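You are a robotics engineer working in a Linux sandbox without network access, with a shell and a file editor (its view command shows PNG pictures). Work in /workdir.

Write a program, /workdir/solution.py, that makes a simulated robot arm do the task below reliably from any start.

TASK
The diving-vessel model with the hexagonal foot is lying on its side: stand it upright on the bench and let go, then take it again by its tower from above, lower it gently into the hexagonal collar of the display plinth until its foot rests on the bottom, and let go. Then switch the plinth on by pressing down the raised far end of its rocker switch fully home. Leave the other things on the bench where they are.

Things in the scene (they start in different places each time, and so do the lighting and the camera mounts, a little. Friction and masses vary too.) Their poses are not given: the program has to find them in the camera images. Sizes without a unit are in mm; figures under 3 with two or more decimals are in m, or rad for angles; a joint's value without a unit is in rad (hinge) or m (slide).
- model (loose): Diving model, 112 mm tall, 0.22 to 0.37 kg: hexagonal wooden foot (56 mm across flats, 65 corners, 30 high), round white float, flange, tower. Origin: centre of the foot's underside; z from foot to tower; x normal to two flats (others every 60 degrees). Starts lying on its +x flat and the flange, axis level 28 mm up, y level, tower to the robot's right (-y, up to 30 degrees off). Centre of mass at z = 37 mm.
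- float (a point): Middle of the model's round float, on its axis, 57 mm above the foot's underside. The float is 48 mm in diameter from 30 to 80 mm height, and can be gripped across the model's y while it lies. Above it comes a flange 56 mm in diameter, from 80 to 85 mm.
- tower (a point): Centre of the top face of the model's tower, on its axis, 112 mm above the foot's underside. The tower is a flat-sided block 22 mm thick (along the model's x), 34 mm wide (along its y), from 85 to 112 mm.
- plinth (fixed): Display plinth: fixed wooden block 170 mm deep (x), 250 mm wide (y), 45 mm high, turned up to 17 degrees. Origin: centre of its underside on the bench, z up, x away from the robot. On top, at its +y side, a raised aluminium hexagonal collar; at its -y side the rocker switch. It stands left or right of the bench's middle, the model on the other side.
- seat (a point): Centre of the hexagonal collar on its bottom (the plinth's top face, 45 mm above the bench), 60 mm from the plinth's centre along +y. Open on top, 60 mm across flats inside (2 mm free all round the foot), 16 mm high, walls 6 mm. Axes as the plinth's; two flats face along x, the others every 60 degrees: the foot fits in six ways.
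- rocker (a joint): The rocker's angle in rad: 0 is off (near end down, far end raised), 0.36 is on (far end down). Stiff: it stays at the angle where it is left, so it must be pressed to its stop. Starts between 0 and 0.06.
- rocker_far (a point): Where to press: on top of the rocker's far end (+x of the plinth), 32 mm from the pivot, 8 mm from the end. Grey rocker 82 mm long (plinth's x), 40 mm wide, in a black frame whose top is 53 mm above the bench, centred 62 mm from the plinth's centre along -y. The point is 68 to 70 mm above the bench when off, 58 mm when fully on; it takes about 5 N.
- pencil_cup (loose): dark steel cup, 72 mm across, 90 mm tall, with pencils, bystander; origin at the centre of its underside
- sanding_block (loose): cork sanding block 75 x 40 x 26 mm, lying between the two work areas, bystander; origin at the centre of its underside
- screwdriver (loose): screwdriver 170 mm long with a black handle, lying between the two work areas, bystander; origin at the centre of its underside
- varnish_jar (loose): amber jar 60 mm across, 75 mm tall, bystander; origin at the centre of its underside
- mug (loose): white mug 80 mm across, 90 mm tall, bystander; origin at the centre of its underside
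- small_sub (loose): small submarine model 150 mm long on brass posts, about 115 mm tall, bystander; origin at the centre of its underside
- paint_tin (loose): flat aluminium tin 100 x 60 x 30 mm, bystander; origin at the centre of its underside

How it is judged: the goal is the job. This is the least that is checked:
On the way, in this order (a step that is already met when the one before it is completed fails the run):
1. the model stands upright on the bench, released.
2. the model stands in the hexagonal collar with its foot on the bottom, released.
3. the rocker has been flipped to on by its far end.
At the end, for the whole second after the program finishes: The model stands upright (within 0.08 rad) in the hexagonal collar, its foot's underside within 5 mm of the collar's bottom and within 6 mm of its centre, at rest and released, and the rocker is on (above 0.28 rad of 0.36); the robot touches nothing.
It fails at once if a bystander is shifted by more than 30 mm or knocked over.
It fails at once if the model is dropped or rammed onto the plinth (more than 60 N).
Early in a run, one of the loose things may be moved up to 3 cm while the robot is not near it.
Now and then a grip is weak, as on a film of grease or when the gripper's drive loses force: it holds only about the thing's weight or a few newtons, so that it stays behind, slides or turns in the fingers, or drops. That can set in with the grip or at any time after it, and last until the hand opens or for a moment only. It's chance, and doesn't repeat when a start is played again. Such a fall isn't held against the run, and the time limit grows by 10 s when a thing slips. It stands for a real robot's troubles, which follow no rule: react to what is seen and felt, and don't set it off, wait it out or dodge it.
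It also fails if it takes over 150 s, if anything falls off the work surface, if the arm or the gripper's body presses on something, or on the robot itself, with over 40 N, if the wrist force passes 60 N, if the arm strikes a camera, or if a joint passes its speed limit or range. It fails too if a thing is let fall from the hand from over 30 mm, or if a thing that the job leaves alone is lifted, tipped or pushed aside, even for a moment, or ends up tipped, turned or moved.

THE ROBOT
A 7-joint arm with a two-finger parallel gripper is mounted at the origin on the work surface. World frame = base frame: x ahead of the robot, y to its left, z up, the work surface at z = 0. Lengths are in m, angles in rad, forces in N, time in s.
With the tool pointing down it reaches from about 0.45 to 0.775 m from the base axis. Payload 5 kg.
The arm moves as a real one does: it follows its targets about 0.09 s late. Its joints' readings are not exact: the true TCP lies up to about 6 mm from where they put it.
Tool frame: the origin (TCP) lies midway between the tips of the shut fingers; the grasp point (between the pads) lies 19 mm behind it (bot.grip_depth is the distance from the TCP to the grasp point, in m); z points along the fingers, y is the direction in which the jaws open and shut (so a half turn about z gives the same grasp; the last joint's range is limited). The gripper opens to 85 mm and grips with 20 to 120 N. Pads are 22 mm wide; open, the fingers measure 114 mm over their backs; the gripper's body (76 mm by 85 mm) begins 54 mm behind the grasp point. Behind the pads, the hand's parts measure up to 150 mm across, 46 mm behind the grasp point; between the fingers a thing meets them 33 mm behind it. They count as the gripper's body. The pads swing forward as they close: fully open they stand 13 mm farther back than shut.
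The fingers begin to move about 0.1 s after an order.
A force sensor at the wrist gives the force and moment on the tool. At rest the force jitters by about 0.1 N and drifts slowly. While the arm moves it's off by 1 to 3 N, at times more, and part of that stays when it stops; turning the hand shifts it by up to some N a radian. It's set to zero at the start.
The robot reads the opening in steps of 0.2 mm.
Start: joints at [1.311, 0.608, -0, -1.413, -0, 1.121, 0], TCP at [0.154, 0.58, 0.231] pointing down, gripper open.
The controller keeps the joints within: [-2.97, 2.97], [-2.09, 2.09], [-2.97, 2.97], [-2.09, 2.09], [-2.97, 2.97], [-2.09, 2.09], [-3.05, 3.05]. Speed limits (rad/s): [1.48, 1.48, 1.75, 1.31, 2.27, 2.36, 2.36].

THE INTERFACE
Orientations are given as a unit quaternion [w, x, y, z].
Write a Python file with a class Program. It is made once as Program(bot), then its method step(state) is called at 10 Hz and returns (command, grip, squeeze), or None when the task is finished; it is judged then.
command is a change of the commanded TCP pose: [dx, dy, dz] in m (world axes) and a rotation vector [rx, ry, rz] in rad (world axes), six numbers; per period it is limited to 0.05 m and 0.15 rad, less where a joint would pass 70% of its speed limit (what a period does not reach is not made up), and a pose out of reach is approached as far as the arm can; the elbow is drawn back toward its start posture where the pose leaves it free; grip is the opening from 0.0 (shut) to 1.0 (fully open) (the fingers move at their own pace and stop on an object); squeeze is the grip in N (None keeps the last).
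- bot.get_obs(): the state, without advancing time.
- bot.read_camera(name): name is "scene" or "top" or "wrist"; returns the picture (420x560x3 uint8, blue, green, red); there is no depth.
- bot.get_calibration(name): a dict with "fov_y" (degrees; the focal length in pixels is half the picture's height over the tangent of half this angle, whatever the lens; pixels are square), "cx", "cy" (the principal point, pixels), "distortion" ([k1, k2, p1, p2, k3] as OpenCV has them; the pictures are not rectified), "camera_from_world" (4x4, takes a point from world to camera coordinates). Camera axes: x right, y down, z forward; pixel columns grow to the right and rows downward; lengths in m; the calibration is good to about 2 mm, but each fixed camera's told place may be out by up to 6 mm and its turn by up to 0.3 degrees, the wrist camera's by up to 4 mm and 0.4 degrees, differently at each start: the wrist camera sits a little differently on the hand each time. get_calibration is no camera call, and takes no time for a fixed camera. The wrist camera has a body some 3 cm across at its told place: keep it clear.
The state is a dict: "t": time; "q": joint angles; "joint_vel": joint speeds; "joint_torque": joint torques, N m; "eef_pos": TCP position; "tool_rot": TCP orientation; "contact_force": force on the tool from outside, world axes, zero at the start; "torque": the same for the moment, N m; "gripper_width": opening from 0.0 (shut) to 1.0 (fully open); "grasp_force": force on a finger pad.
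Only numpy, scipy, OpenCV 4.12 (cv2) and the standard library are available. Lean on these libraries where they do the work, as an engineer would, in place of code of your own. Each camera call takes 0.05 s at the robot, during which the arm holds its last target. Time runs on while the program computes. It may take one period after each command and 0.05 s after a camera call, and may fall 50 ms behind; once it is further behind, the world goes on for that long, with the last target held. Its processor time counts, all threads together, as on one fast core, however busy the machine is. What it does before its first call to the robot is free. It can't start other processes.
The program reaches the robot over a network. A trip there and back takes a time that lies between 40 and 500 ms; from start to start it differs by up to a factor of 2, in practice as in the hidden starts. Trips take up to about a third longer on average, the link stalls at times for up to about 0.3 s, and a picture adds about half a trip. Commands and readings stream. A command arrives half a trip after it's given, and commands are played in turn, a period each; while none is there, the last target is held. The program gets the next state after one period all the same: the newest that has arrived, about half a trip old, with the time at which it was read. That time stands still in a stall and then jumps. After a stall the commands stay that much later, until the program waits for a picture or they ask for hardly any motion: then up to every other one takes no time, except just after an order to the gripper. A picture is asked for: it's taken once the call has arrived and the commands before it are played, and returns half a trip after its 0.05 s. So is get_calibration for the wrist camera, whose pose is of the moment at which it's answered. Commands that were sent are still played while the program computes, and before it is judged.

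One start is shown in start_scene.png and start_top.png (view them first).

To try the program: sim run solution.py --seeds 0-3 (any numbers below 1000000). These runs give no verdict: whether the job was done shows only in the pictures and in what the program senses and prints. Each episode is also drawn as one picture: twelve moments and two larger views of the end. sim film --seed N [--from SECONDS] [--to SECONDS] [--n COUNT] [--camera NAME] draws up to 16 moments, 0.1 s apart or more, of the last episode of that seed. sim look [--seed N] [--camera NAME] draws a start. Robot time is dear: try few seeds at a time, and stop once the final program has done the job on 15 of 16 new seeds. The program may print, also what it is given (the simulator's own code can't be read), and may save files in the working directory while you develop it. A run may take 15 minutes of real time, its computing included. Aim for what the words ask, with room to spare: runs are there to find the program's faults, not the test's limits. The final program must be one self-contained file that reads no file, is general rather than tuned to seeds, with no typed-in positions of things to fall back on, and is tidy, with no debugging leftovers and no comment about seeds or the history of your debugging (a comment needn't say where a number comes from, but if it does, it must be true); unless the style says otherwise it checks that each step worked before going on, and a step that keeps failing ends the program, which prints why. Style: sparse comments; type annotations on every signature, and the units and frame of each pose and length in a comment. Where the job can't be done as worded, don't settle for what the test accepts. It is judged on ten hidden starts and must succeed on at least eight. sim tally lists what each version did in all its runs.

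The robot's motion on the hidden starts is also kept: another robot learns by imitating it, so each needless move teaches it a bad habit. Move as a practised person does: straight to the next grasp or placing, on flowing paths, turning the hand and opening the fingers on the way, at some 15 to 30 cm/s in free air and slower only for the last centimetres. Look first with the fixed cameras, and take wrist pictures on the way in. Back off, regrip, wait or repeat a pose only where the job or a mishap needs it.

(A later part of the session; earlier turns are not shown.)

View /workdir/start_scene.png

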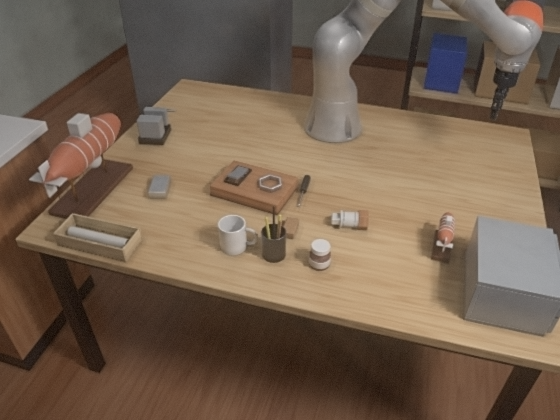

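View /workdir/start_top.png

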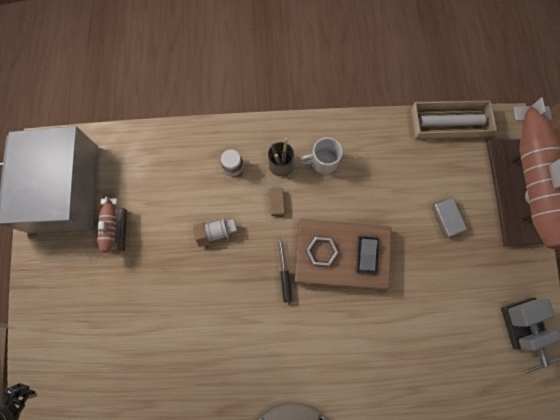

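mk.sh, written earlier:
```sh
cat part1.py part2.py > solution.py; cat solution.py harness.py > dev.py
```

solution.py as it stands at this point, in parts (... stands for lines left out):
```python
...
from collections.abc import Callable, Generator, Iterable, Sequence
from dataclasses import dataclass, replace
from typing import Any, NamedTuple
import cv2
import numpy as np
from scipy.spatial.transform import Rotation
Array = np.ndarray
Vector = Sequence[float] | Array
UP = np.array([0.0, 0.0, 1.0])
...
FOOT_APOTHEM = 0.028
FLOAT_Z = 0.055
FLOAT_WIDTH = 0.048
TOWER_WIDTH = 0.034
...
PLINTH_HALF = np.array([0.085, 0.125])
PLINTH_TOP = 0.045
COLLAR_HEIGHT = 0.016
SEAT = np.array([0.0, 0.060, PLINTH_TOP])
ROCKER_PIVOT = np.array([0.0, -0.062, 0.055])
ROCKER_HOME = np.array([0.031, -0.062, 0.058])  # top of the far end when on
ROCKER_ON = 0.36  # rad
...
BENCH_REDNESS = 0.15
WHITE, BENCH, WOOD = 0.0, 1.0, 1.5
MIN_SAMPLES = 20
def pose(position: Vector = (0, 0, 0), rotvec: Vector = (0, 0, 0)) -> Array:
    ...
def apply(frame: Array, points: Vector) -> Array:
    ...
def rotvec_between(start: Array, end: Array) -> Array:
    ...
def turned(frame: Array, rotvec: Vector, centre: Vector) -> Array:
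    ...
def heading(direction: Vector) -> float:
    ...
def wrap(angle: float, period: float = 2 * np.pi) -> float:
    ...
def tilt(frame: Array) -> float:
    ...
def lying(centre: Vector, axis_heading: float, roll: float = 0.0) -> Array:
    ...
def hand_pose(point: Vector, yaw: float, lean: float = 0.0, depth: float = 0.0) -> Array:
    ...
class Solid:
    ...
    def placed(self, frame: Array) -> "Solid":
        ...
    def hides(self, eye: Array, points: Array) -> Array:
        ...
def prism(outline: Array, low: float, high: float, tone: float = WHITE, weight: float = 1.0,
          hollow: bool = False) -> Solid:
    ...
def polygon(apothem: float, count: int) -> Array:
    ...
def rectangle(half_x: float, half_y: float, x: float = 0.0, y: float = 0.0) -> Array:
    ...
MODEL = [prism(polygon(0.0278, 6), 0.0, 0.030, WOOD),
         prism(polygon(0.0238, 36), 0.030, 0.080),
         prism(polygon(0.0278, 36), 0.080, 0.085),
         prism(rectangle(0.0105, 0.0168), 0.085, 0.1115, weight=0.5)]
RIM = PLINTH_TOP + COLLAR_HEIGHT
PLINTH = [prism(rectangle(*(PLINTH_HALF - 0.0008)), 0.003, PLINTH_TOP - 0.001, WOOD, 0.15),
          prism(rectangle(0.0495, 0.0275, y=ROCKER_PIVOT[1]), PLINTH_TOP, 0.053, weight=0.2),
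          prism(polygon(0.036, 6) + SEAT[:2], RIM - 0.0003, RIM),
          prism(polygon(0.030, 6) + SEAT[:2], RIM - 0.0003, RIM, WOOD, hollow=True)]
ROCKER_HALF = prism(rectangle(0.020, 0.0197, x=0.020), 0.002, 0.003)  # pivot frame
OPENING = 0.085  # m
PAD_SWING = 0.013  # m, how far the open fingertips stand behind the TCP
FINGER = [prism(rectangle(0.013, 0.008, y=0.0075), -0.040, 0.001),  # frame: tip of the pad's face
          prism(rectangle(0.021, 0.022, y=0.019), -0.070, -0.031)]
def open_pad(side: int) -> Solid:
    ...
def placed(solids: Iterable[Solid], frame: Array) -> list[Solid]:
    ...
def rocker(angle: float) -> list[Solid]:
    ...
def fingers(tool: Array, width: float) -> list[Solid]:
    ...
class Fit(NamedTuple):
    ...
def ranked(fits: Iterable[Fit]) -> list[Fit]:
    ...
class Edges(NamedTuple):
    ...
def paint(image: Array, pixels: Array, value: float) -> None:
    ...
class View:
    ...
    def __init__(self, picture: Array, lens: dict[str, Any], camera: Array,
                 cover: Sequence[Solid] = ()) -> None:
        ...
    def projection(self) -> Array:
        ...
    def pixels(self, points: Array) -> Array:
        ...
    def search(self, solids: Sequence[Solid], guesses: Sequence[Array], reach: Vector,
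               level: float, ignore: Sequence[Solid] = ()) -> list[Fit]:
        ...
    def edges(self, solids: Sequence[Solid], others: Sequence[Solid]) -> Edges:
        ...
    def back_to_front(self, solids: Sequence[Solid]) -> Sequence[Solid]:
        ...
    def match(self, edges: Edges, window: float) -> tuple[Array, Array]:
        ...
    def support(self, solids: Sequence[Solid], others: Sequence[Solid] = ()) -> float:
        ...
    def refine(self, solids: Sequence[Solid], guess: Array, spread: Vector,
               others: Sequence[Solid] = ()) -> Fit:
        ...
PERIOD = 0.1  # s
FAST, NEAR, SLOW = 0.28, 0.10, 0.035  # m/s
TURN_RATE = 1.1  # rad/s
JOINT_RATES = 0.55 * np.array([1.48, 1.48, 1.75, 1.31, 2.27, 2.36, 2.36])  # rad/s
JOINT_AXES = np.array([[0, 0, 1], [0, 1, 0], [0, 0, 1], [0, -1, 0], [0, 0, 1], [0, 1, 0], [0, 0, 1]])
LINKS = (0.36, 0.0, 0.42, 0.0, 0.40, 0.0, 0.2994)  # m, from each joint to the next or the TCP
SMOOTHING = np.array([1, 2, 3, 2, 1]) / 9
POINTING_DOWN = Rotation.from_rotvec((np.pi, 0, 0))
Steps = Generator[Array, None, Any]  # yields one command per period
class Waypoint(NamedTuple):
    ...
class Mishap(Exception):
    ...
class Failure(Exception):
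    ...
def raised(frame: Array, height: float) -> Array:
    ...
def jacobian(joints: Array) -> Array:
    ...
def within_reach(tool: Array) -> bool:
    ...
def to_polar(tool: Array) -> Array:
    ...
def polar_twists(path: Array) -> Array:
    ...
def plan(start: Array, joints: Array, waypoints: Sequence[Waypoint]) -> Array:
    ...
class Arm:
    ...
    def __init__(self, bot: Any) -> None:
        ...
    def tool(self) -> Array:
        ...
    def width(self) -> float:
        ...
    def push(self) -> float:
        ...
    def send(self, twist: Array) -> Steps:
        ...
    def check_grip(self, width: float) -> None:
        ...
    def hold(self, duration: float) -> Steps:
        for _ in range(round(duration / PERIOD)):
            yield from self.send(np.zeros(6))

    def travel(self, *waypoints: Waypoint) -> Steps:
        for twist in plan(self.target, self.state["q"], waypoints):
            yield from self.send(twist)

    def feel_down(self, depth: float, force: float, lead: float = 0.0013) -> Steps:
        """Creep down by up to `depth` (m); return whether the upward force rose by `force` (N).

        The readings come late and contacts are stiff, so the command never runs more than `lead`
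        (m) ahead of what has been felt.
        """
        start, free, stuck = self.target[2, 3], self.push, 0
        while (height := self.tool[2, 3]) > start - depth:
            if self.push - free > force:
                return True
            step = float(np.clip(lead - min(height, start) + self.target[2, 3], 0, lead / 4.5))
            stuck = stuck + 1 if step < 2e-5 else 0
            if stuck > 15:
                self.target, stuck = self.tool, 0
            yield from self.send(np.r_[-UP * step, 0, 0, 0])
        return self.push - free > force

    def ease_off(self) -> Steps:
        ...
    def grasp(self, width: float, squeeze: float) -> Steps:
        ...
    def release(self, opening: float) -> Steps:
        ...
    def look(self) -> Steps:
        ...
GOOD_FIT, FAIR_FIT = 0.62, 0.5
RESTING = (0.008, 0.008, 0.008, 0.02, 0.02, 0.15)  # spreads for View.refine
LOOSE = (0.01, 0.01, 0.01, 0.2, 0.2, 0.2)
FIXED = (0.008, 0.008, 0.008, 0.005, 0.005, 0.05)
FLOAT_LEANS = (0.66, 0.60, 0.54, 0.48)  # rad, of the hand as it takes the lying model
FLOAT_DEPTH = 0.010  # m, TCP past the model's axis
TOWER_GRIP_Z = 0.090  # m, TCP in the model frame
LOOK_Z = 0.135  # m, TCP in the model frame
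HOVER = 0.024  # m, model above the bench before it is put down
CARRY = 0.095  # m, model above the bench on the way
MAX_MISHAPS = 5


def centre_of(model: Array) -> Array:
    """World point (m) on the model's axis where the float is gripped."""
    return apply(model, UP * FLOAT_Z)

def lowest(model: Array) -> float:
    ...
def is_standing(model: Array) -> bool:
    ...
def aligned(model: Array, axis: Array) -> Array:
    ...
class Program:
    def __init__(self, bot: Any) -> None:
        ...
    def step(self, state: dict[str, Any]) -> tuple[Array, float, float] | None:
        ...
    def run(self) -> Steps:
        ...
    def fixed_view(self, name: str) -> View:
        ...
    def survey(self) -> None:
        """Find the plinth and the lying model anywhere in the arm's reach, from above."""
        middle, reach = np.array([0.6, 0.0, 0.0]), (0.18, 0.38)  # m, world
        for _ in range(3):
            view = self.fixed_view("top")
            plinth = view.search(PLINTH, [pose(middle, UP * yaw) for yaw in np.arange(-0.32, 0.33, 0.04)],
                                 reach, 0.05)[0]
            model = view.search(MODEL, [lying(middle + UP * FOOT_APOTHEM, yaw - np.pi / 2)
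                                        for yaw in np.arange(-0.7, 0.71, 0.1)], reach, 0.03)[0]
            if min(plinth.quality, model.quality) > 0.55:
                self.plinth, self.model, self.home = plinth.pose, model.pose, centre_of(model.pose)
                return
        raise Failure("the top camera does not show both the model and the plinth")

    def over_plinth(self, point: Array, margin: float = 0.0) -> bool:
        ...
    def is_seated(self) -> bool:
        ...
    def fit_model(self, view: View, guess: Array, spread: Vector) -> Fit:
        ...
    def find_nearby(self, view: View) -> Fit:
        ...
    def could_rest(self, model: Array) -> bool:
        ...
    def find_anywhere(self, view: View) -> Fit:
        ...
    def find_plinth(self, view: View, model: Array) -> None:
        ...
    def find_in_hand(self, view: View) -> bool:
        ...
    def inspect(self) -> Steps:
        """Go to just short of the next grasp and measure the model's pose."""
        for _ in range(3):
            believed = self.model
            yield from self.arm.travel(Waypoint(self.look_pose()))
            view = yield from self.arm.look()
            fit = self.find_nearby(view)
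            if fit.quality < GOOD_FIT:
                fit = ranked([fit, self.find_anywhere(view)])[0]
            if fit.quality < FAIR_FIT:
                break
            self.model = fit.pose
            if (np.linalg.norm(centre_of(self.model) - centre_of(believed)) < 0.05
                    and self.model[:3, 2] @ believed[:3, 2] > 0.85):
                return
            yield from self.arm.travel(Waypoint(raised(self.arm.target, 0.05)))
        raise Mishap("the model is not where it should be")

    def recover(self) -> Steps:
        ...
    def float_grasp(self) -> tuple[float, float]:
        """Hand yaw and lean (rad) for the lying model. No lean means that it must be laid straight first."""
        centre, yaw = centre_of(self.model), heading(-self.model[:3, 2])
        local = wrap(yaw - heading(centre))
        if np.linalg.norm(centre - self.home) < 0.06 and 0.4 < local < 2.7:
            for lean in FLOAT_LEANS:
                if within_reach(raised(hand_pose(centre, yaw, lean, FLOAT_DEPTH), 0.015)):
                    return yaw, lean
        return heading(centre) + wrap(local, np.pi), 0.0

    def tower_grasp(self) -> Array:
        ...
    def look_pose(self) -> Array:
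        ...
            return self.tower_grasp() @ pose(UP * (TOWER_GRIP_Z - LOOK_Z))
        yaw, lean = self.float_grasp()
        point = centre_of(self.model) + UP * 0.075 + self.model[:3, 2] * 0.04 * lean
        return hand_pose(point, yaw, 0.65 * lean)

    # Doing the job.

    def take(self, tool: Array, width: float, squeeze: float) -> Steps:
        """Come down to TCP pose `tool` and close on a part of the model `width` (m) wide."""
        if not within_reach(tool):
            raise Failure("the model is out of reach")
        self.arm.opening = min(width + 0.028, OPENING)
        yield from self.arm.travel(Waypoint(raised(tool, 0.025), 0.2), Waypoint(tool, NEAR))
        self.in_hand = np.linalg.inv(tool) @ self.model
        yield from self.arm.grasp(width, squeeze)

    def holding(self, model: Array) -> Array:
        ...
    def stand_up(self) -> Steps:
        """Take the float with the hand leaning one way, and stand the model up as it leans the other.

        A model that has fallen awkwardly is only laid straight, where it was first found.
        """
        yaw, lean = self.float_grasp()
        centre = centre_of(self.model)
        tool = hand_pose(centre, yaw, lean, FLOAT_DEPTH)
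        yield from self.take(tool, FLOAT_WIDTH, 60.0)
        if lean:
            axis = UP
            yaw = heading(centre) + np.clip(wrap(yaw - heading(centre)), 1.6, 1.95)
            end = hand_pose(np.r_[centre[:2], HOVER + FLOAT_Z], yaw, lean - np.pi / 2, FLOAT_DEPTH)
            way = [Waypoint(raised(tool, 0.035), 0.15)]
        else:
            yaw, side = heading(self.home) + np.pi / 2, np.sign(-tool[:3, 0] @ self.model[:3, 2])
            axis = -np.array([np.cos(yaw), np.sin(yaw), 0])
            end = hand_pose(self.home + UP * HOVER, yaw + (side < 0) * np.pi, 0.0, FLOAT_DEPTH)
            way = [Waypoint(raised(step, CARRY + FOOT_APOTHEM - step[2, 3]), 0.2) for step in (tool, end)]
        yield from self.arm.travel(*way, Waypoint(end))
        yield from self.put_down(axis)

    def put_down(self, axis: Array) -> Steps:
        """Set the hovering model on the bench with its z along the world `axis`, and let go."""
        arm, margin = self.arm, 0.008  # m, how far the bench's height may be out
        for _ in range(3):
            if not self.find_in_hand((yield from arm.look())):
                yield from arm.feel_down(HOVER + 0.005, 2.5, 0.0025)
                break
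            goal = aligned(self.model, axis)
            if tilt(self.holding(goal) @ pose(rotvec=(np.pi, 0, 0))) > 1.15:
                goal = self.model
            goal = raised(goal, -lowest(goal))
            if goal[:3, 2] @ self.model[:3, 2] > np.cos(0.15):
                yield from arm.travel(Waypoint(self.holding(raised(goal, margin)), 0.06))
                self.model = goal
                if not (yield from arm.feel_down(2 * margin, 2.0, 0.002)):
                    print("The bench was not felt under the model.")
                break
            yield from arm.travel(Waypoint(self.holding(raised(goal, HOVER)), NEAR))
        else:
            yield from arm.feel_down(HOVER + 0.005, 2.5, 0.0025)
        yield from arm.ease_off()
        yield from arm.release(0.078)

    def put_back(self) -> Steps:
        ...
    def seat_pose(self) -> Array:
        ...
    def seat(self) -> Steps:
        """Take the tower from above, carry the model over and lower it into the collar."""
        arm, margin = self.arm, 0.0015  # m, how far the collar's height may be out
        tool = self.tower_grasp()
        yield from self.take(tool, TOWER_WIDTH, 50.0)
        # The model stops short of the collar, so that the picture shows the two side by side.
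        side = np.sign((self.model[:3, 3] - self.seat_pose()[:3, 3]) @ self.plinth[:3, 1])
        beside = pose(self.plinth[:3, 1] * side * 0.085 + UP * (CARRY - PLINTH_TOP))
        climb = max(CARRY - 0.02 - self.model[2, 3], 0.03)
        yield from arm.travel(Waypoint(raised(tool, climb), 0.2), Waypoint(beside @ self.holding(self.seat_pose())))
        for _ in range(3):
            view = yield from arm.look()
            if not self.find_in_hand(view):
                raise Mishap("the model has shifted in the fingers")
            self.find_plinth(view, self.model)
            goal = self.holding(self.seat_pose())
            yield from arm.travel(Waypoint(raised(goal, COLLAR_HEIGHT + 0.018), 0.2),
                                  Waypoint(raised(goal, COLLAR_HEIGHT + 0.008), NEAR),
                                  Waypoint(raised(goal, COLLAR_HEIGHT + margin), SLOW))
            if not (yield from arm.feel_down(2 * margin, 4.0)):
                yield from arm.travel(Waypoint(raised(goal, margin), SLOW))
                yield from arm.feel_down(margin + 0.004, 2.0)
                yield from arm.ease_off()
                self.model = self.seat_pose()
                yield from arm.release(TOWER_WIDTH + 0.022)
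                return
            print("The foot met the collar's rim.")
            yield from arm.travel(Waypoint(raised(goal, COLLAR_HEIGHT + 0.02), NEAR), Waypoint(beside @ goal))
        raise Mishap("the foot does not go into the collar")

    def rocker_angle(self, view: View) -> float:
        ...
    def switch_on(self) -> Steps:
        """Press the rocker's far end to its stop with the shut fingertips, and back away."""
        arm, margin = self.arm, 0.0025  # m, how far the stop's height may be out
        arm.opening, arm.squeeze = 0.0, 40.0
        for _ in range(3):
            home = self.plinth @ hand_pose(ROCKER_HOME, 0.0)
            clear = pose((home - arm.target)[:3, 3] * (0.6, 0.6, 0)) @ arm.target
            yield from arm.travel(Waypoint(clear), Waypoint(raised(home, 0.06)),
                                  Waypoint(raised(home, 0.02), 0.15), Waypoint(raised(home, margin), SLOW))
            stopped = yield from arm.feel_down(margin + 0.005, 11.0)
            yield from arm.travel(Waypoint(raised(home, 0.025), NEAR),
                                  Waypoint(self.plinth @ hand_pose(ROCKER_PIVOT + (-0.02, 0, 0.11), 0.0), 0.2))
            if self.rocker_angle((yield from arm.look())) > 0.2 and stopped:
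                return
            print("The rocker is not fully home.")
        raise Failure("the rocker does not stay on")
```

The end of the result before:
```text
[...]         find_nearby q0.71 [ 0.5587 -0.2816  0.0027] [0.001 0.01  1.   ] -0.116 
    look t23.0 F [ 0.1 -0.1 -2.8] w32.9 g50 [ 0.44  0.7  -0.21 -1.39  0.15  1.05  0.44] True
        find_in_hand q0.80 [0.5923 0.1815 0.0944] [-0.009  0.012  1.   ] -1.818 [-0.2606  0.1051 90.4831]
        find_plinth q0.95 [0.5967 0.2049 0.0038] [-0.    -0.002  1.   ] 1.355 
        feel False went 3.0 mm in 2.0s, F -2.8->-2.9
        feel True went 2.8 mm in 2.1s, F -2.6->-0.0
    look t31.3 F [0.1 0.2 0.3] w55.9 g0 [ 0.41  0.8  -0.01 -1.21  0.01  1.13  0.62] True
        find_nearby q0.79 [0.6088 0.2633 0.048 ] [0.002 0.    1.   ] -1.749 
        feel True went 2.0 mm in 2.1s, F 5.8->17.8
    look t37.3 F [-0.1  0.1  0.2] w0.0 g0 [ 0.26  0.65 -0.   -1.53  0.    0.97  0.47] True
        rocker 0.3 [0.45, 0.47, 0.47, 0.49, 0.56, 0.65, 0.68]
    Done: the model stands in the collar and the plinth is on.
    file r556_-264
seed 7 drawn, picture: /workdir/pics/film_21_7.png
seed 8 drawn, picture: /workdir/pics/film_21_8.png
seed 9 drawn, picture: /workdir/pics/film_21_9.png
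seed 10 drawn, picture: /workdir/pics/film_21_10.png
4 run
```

```bash
cd /workdir; python3 - <<'E'
def rep(a,b):
    global s
    assert a in s,a
    s=s.replace(a,b)
s=open('part2.py').read()
rep('''    def feel_down(self, depth: float, force: float, lead: float = 0.0013) -> Steps:
        """Creep down by up to `depth` (m); return whether the upward force rose by `force` (N).
''','''    def feel_down(self, depth: float, force: float, lead: float = 0.0013) -> Steps:
        """Creep down by up to `depth` (m); return whether the upward force passed `force` (N).
''')
rep("start, free, stuck = self.target[2, 3], self.push, 0","start, stuck = self.target[2, 3], 0")
s=s.replace("self.push - free > force","self.push > force")
rep("arm.feel_down(2 * margin, 2.0, 0.002)","arm.feel_down(2 * margin, arm.push + 2.0, 0.002)")
s=s.replace("HOVER + 0.005, 2.5,","HOVER + 0.005, arm.push + 2.5,")
rep("arm.feel_down(2 * margin, 4.0)","arm.feel_down(2 * margin + 0.0005, arm.push + 4.0)")
rep("margin + 0.004, 2.0)","margin + 0.004, arm.push + 2.0)")
rep("arm, margin = self.arm, 0.0025 ","arm, margin = self.arm, 0.003 ")
rep("margin + 0.005, 11.0)","margin + 0.005, free + 12.0)")
rep("            home = self.plinth @ hand","            free = arm.push\n            home = self.plinth @ hand")
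open('part2.py','w').write(s)
E
sh mk.sh; cat > mkf.sh <<'E'
cat dev.py > f_$1.py; cat >> f_$1.py <<X
_F={'n':0}
def FAULT(s,st,r):
    a=s.arm;T=a.target;fl=a.held_width==FLOAT_WIDTH;tw=a.held_width==TOWER_WIDTH
    lean=-T[:3,2]@s.model[:3,2]; moved=np.linalg.norm((T[:3,3]-s.home)[:2]); seat=np.linalg.norm((T[:3,3]-apply(s.plinth,SEAT))[:2])
    if _F['n']==0 and ($2): _F['n']=1;_F['w']=a.held_width;print('FAULT',st['t'])
    if 0<_F['n']<5: _F['n']+=1;return r[0],(_F['w']+${3:-0.002})/OPENING,r[2]
    return r
X
E
sh mkf.sh A "fl and lean<0.1"; sh mkf.sh B "tw and abs(T[1,3])<0.03"; sh mkf.sh D "tw and seat<0.03"
sim run f_A.py --seeds 11; sim run f_B.py --seeds 12;  sim run f_D.py --seeds 13
```

```text
seed 11: ran (45.7 s, 0.58 s of it while the program computed)
  peaks (forces smoothed over 0.04 s; joint_speed as a share of its limit): {'wrist_N': 29.99, 'joint_speed': 0.58}
  printed:
    look t5.9 F [ 0.2 -0.5  0.1] w85.1 g0 [-0.77  0.73  0.16 -1.69  0.38  0.92 -2.18] True
        find_nearby q0.79 [ 0.4944 -0.1123  0.0289] [-0.37  -0.929  0.001] -0.379 
    FAULT 8.9
    At 10.0 s: the model slipped out of the fingers.
    look t12.5 F [ 0.1 -0.2  0.3] w85.1 g0 [-0.21  0.42 -0.16 -1.75  0.08  0.98 -1.65] True
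        find_anywhere q0.81 [ 0.4813 -0.1413  0.0274] [-0.358 -0.934 -0.004] -0.366 
    look t14.9 F [ 0.  -0.3  0.6] w85.1 g0 [-0.75  0.7   0.09 -1.75  0.46  0.89 -2.21] True
        find_nearby q0.79 [ 0.4823 -0.1402  0.0288] [-0.36  -0.933 -0.006] -0.369 
    look t20.3 F [ 0.3 -0.2 -3.2] w46.3 g62 [ 0.45  1.06 -0.57 -1.66 -0.4   0.96 -0.86] True
        find_in_hand q0.78 [ 0.4635 -0.1885  0.0234] [-0.016 -0.019  1.   ] -0.362 [45.6944 -0.0695 21.5849]
        feel True went 4.2 mm in 1.8s, F -2.9->0.3
    look t25.7 F [-0.1 -0.2  0.5] w77.9 g0 [-0.39  0.55 -0.   -1.81  0.    0.78 -1.6 ] True
        find_nearby q0.75 [ 0.4631 -0.1895  0.0014] [-0.006  0.008  1.   ] -0.360 
    look t30.6 F [-0.1  0.2 -3.1] w32.9 g50 [ 0.47  0.62 -0.18 -1.54  0.13  0.98  0.53] True
        find_in_hand q0.79 [0.5426 0.1957 0.0944] [-0.001  0.01   1.   ] -1.862 [-0.5898  0.8223 90.4465]
        find_plinth q0.95 [0.5551 0.2179 0.0029] [-0.001  0.001  1.   ] 1.281 
        feel False went 3.8 mm in 2.3s, F -3.1->-3.2
        feel True went 2.0 mm in 1.6s, F -2.7->1.1
    look t38.7 F [-0.5  0.3  0. ] w55.9 g0 [ 0.46  0.74 -0.01 -1.32  0.01  1.08  0.73] True
        find_nearby q0.80 [0.5713 0.2751 0.0476] [0.015 0.008 1.   ] -1.857 
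        feel True went 2.0 mm in 1.7s, F 5.9->14.7
    look t44.1 F [-0.1  0.4  0.2] w0.0 g0 [ 0.31  0.57 -0.   -1.66  0.    0.91  0.6 ] True
        rocker 0.3 [0.37, 0.36, 0.38, 0.42, 0.53, 0.63, 0.63]
    Done: the model stands in the collar and the plinth is on.
    file r476_-190
seed 11 drawn, picture: /workdir/pics/film_22_11.png
1 run
seed 12: ran (65.55 s, 0.68 s of it while the program computed)
  peaks (forces smoothed over 0.04 s; joint_speed as a share of its limit): {'wrist_N': 41.63, 'joint_speed': 0.62}
  printed:
    look t4.2 F [-0.5  0.  -0.4] w85.1 g0 [-0.15  0.67  0.33 -1.87  0.4   0.46 -1.41] True
        find_nearby q0.82 [0.5477 0.2496 0.0294] [-0.375 -0.927  0.002] -0.385 
    look t9.7 F [-0.1 -0.3 -2. ] w46.1 g62 [ 0.99  1.07 -0.37 -1.46 -0.59  1.09 -0.82] True
        find_in_hand q0.74 [0.5262 0.1993 0.0228] [ 0.005 -0.017  1.   ] 0.393 [44.8658 -0.5382 23.6728]
        feel True went 3.9 mm in 1.6s, F -2.2->1.3
    look t14.7 F [-0.1 -0.1 -0.1] w77.9 g0 [ 0.33  0.66  0.04 -1.61 -0.03  0.87 -1.58] True
        find_nearby q0.80 [0.5254 0.1985 0.0028] [0.008 0.002 1.   ] 0.398 
    FAULT 17.9667
    At 19.1 s: the model slipped out of the fingers.
    look t20.5 F [0.2 0.5 0.1] w85.1 g0 [ 0.12  0.53 -0.26 -1.59  0.15  1.04  0.01] True
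        find_anywhere q0.86 [0.596  0.0512 0.0302] [ 0.628  0.778 -0.005] 2.462 
    look t22.9 F [-0.5 -0.2  0.3] w85.1 g0 [ 0.11  0.84  0.05 -1.35 -0.05  0.94 -0.71] True
        find_nearby q0.81 [0.5956 0.0486 0.0315] [ 0.629  0.777 -0.005] 2.461 
    look t28.8 F [-0.1  0.4 -2. ] w45.9 g62 [ 0.5   0.85 -0.23 -1.58  0.26  0.74  1.38] True
        find_in_hand q0.68 [0.526  0.2457 0.0522] [ 0.336 -0.942 -0.002] 0.342 [-54.7712  -0.4868 -10.271 ]
        feel True went 4.9 mm in 2.2s, F -2.3->2.8
    look t36.3 F [-0.5  0.7  0.2] w77.9 g0 [-0.4   0.97  0.78 -1.51 -0.25  0.94 -1.62] True
        find_nearby q0.82 [0.522  0.2418 0.0308] [ 0.421 -0.907 -0.006] 0.434 
    look t41.3 F [-0.5  0.2 -2. ] w46.1 g62 [ 0.99  1.08 -0.4  -1.47 -0.59  1.04 -0.86] True
        find_in_hand q0.70 [0.5443 0.192  0.0227] [ 0.005 -0.013  1.   ] 0.449 [44.5833 -0.6942 24.0387]
        feel True went 3.8 mm in 1.5s, F -3.1->0.9
    look t46.2 F [-0.5 -0.2  0.1] w77.9 g0 [ 0.3   0.69  0.05 -1.56 -0.04  0.89 -1.65] True
        find_nearby q0.78 [0.5436 0.1916 0.0029] [0.007 0.003 1.   ] 0.419 
    look t51.5 F [-0.3  0.5 -2.5] w32.9 g50 [ 0.15  0.59 -0.34 -1.62  0.21  0.97 -0.06] True
        find_in_hand q0.79 [ 0.5483 -0.0548  0.0949] [0.007 0.019 1.   ] -1.788 [-0.2137  0.5241 90.0315]
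        find_plinth q0.93 [ 0.5181 -0.1988  0.0029] [-0.  0.  1.] 1.368 
        feel False went 3.6 mm in 2.0s, F -2.2->-2.2
        feel True went 1.7 mm in 1.2s, F -2.0->2.1
    look t58.7 F [-0.5  0.3  0. ] w55.9 g0 [-0.23  0.56 -0.04 -1.63  0.02  0.95 -0.07] True
        find_nearby q0.77 [ 0.5299 -0.1399  0.0482] [0.005 0.001 1.   ] -1.770 
        feel True went 1.7 mm in 1.6s, F 6.3->14.2
    look t64.0 F [-0.1  0.5  0.4] w0.0 g0 [-0.48  0.58 -0.01 -1.64  0.01  0.92 -0.29] True
        rocker 0.36 [0.34, 0.35, 0.4, 0.46, 0.49, 0.54, 0.52]
    Done: the model stands in the collar and the plinth is on.
    file r544_194
seed 12 drawn, picture: /workdir/pics/film_23_12.png
1 run
seed 13: ran (39.01 s, 0.23 s of it while the program computed)
  peaks (forces smoothed over 0.04 s; joint_speed as a share of its limit): {'wrist_N': 48.42, 'joint_speed': 0.57}
  printed:
    look t5.8 F [ 0.7  0.1 -0.1] w85.1 g0 [-0.67  0.94  0.14 -1.26  0.2   1.25 -2.43] True
        find_nearby q0.84 [ 0.4937 -0.1946  0.0298] [ 0.238 -0.971  0.004] 0.240 
    look t11.2 F [ 0.7  0.7 -3.8] w46.1 g62 [ 0.51  1.13 -0.76 -1.72 -0.39  0.63 -1.09] True
        find_in_hand q0.69 [ 0.5063 -0.2476  0.0235] [-0.006 -0.026  1.   ] -0.078 [43.9929 -0.4925 23.6876]
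        feel True went 4.8 mm in 1.9s, F -3.5->13.0
    look t16.9 F [0.7 0.2 0.1] w77.9 g0 [-0.47  0.66  0.02 -1.61 -0.01  0.87 -1.94] True
        find_nearby q0.75 [ 0.5063 -0.2478  0.0017] [ 0.001 -0.002  1.   ] -0.091 
    look t21.9 F [ 0.9  0.3 -3.2] w32.9 g50 [ 0.44  0.71 -0.18 -1.38  0.13  1.07  0.24] True
        find_in_hand q0.73 [0.5874 0.1962 0.0948] [0.001 0.02  1.   ] -1.580 [-0.3488  0.7433 90.0294]
        find_plinth q0.95 [0.5818 0.2162 0.003 ] [-0.     0.001  1.   ] 1.550 
    FAULT 22.3417
        feel True went -3.6 mm in 0.2s, F 0.0->45.5
    The foot met the collar's rim.
    look t25.0 F [ 0.2  0.5 -3.5] w33.9 g49 [ 0.35  0.68 -0.07 -1.41  0.07  1.05  0.28] True
        find_in_hand q0.76 [0.5843 0.1736 0.0932] [-0.039  0.163  0.986] -1.593 [ 1.107  18.4031 94.5165]
        find_plinth q0.93 [0.582  0.2159 0.0033] [-0.002  0.001  1.   ] 1.551 
        feel False went 3.6 mm in 2.1s, F -3.5->-2.9
        feel True went 0.6 mm in 0.7s, F -3.0->1.1
    look t31.8 F [ 0.8  0.5 -0.3] w55.9 g0 [ 0.45  0.76 -0.01 -1.28  0.01  1.1   0.46] True
        find_nearby q0.77 [0.5823 0.2757 0.0477] [ 0.011 -0.004  1.   ] -1.596 
        feel True went 2.1 mm in 1.8s, F 5.8->14.0
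    look t37.4 F [ 0.3  0.3 -0. ] w0.0 g0 [ 0.27  0.64 -0.   -1.53  0.    0.96  0.29] True
        rocker 0.3 [0.41, 0.42, 0.43, 0.47, 0.59, 0.67, 0.64]
    Done: the model stands in the collar and the plinth is on.
    file r520_-220
seed 13 drawn, picture: /workdir/pics/film_24_13.png
1 run
```

```bash
cd /workdir; python3 - <<'E'
import pickle,numpy as np
L=pickle.load(open('d/r544_194.pkl','rb'))['log']
print([(round(s['t'],1),round(float(np.linalg.norm(s['contact_force'])))) for s,_,_ in L if np.linalg.norm(s['contact_force'])>17])
def rep(a,b):
    global s
    assert a in s,a
    s=s.replace(a,b)
s=open('part2.py').read()
rep('''            believed = self.model
            yield from self.arm.travel(Waypoint(self.look_pose()))
''','''            believed, way = self.model, [Waypoint(self.look_pose())]
            _, _, rise, turn = (to_polar(way[0].tool) - to_polar(self.arm.target))[:4]
            if rise > 0.02 and abs(turn) > 0.5:
                way.insert(0, Waypoint(raised(self.arm.target, rise)))
            yield from self.arm.travel(*way)
''')
rep("MAX_MISHAPS = 5","FIRM, LIGHT = 55.0, 20.0  # N, squeeze; the light one gives way before a contact gets hard\nMAX_MISHAPS = 5")
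rep("def take(self, tool: Array, width: float, squeeze: float)","def take(self, tool: Array, width: float)")
rep("self.arm.grasp(width, squeeze)","self.arm.grasp(width, FIRM)");rep("FLOAT_WIDTH, 60.0)","FLOAT_WIDTH)");rep("TOWER_WIDTH, 50.0)","TOWER_WIDTH)")
rep('''        for _ in range(3):
            view = yield from arm.look()
''','''        arm.squeeze = LIGHT
        for _ in range(3):
            view = yield from arm.look()
''')
rep('''height may be out
        for _ in range(3):
            if not self.find_in_hand''','''height may be out
        if axis[2] > 0.9:
            arm.squeeze = LIGHT
        for _ in range(3):
            if not self.find_in_hand''')
rep("arm.opening, arm.squeeze = 0.0, 40.0","arm.opening, arm.squeeze = 0.0, FIRM")
rep("self.home) < 0.06 and","self.home) < 0.07 and")
rep("np.r_[centre[:2], HOVER + FLOAT_Z]","np.r_[apply(self.model, UP * 0.08)[:2], HOVER + FLOAT_Z]")
rep('''        self.arm.opening = min(width + 0.028, OPENING)
''','''        self.arm.opening = width + 0.020
        tips = apply(tool, [(x, y, 0) for x in (-0.011, 0.011) for y in (-width / 2 - 0.022, width / 2 + 0.022)])
        if any(tip[2] < PLINTH_TOP and self.over_plinth(tip) for tip in tips):
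            raise Failure("the model lies too close to the plinth for the fingers")
''')
open('part2.py','w').write(s)
E
sh mk.sh
cat dev.py > f_S.py; cat >> f_S.py <<'E'
_fi=Program.find_in_hand
def _bad(s,v):
    r=_fi(s,v);s.model=raised(s.model,.010);s.in_hand=np.linalg.inv(s.arm.tool)@s.model;return r
Program.find_in_hand=_bad
E
sh mkf.sh C "tw and abs(T[1,3])<0.1 and T[1,3]*s.plinth[1,3]>0.012" 0.006; sh mkf.sh E "fl and lean<-0.55" 0.008
sim run f_S.py --seeds 14; sim run f_C.py --seeds 15-16; sim run f_E.py --seeds 17
```

```text
[(12.4, 22), (31.8, 21), (31.9, 27), (32.0, 32), (32.0, 34), (32.2, 43), (43.8, 17), (43.9, 20), (57.1, 20), (57.1, 21), (62.3, 20), (62.4, 25), (62.4, 26)]
seed 14: stopped at 21.57 s: the force at the wrist passed 60 N (21.57 s, 0.12 s of it while the program computed)
  peaks (forces smoothed over 0.04 s; joint_speed as a share of its limit): {'wrist_N': 61.04, 'joint_speed': 0.55}
  printed:
    look t5.0 F [0.1 0.3 0.1] w85.1 g0 [-0.14  0.89  0.27 -1.38  0.26  0.97 -1.89] True
        find_nearby q0.82 [0.6119 0.205  0.0304] [ 0.215 -0.977 -0.001] 0.216 
    look t10.4 F [-0.1  0.5 -3.7] w46.3 g57 [ 0.81  1.2  -0.48 -1.21 -0.46  1.13 -1.01] True
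        find_in_hand q0.71 [0.6284 0.1279 0.023 ] [ 0.002 -0.021  1.   ] 0.269 [44.8166 -0.3503 23.3498]
        feel True went -4.7 mm in 0.4s, F -2.8->25.9
    look t14.7 F [ 0.4  0.5 -0.5] w77.9 g0 [ 0.19  0.81  0.01 -1.33 -0.01  1.   -1.63] True
        find_nearby q0.74 [0.6274 0.1267 0.0029] [0.006 0.001 1.   ] 0.267 
    look t19.9 F [ 0.2  0.1 -3.4] w32.9 g54 [ 0.16  0.5  -0.27 -1.75  0.15  0.91 -0.41] True
        find_in_hand q0.73 [ 0.511  -0.0252  0.0952] [0.    0.006 1.   ] -1.310 [-0.3497 -0.3979 89.7028]
        find_plinth q0.94 [ 0.5444 -0.1711  0.0024] [-0.     0.001  1.   ] 1.780 
seed 14 drawn, picture: /workdir/pics/film_25_14.png
1 run
seed 15: stopped at 37.71 s: the force at the wrist passed 60 N (37.71 s, 1.41 s of it while the program computed)
  peaks (forces smoothed over 0.04 s; joint_speed as a share of its limit): {'wrist_N': 60.8, 'joint_speed': 0.57}
  printed:
    look t6.5 F [-0.1  0.2  0.5] w85.1 g0 [-0.78  0.92  0.15 -1.31  0.28  1.14 -2.19] True
        find_nearby q0.83 [ 0.558  -0.1965  0.034 ] [-0.156 -0.988  0.009] -0.156 
    look t12.1 F [ 0.1  0.  -2.3] w46.1 g57 [ 0.33  1.13 -0.63 -1.53 -0.49  0.79 -1.05] True
        find_in_hand q0.72 [ 0.5447 -0.2751  0.0244] [-0.002 -0.02   1.   ] -0.161 [43.2278 -0.9199 23.2232]
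        feel True went -0.2 mm in 0.8s, F -2.0->4.2
    look t16.7 F [-0.4 -0.1  0.1] w77.9 g0 [-0.49  0.75  0.02 -1.45 -0.02  0.95 -1.86] True
        find_nearby q0.74 [ 0.5435 -0.2803  0.0083] [0.007 0.006 1.   ] -0.153 
    FAULT 20.1167
    look t22.2 F [-0.1 -0.3  0.2] w0.0 g0 [ 0.5   0.7  -0.21 -1.4   0.15  1.05  0.54] True
        find_in_hand q0.00 [ 0.5435 -0.2803  0.0083] [0.007 0.006 1.   ] -0.153 [-0.3972 -0.3071 89.9977]
    At 22.2 s: the model has shifted in the fingers.
    At 22.6 s: the model slipped out of the fingers.
    look t24.2 F [-0.2 -0.3 -0.1] w85.1 g0 [ 0.45  0.66 -0.15 -1.37  0.1   1.12  0.57] True
        find_anywhere q0.46 [0.6435 0.157  0.0875] [-0.944  0.287 -0.165] -2.132 
    look t27.4 F [ 0.2 -0.2  0.4] w85.1 g0 [ 0.05  0.43 -0.13 -1.45  0.06  1.26  0.19] True
        find_anywhere q0.86 [0.597  0.0247 0.0337] [-0.245 -0.969 -0.017] 2.927 
    look t30.7 F [-0.3  0.1  0.7] w85.1 g0 [-0.16  0.75  0.16 -1.55 -0.14  0.86 -1.27] True
        find_nearby q0.73 [0.6004 0.0187 0.0359] [-0.251 -0.968  0.   ] 2.887 
    look t36.1 F [-0.1  0.3 -1.6] w45.7 g56 [-0.46  0.87 -0.01 -1.51  0.01  0.76 -1.58] True
        find_in_hand q0.71 [ 0.5585 -0.214   0.0519] [-0.461 -0.887  0.015] 2.634 [ 55.6773  -0.0829 -10.0053]
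        feel True went -1.3 mm in 0.5s, F -1.5->1.5
seed 16: stopped at 27.92 s: the force at the wrist passed 60 N (27.92 s, 0.8 s of it while the program computed)
  peaks (forces smoothed over 0.04 s; joint_speed as a share of its limit): {'wrist_N': 60.9, 'joint_speed': 0.56}
  printed:
    look t5.1 F [-0.3 -0.5 -0.5] w85.1 g0 [-0.12  0.93  0.26 -1.3   0.22  1.09 -2.04] True
        find_nearby q0.77 [0.5713 0.1964 0.0307] [ 0.343 -0.939 -0.011] 0.350 
    look t10.3 F [ 0.1 -0.1 -2.8] w46.3 g57 [ 0.9   1.14 -0.53 -1.4  -0.48  0.99 -0.99] True
        find_in_hand q0.76 [0.5977 0.1227 0.0226] [ 0.007 -0.025  1.   ] 0.354 [45.3474 -0.4236 23.2536]
        feel True went 4.0 mm in 2.0s, F -2.2->0.9
    look t15.9 F [ 0.1  0.  -0.2] w77.9 g0 [ 0.18  0.75  0.03 -1.45 -0.02  0.95 -1.71] True
        find_nearby q0.76 [0.5972 0.122  0.0027] [0.005 0.001 1.   ] 0.369 
    FAULT 19.5833
    look t21.1 F [-0.6  0.1  0.3] w0.0 g0 [ 0.08  0.6  -0.32 -1.59  0.21  0.98 -0.21] True
        find_in_hand q0.00 [0.5972 0.122  0.0027] [0.005 0.001 1.   ] 0.369 [ 0.0651 -0.2948 89.9992]
    At 21.1 s: the model has shifted in the fingers.
    At 21.4 s: the model slipped out of the fingers.
    look t23.1 F [-0.7  0.5 -0.2] w85.1 g0 [ 0.02  0.54 -0.23 -1.57  0.14  1.05 -0.17] True
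        find_anywhere q0.81 [ 0.5751 -0.0236  0.0294] [ 0.373  0.928 -0.006] -0.373 
    look t26.1 F [-0.2 -0.3  0.1] w85.1 g0 [-0.02  0.77  0.09 -1.51 -0.09  0.87 -1.08] True
        find_nearby q0.77 [ 0.5757 -0.026   0.0311] [ 0.373  0.928 -0.009] -0.368 
seed 15 drawn, picture: /workdir/pics/film_27_15.png
seed 16 drawn, picture: /workdir/pics/film_27_16.png
2 run
seed 17: stopped at 12.85 s: the arm or the gripper's body pressed on something with over 40 N (gripper body on model_c5) (12.85 s, 0.39 s of it while the program computed)
  peaks (forces smoothed over 0.04 s; joint_speed as a share of its limit): {'wrist_N': 22.48, 'joint_speed': 0.56}
  printed:
    look t6.3 F [0.1 0.7 0.4] w85.1 g0 [-0.72  0.92  0.14 -1.3   0.22  1.22 -2.4 ] True
        find_nearby q0.82 [ 0.5095 -0.2047  0.0299] [ 0.102 -0.995  0.005] 0.102 
    FAULT 10.1917
    look t11.8 F [-2.7 -2.8  8.5] w43.1 g7 [ 0.42  1.13 -0.75 -1.67 -0.43  0.62 -1.11] True
        find_in_hand q0.10 [ 0.5095 -0.2047  0.0299] [ 0.102 -0.995  0.005] 0.102 [43.2782  0.     23.9411]
seed 17 drawn, picture: /workdir/pics/film_28_17.png
1 run
```

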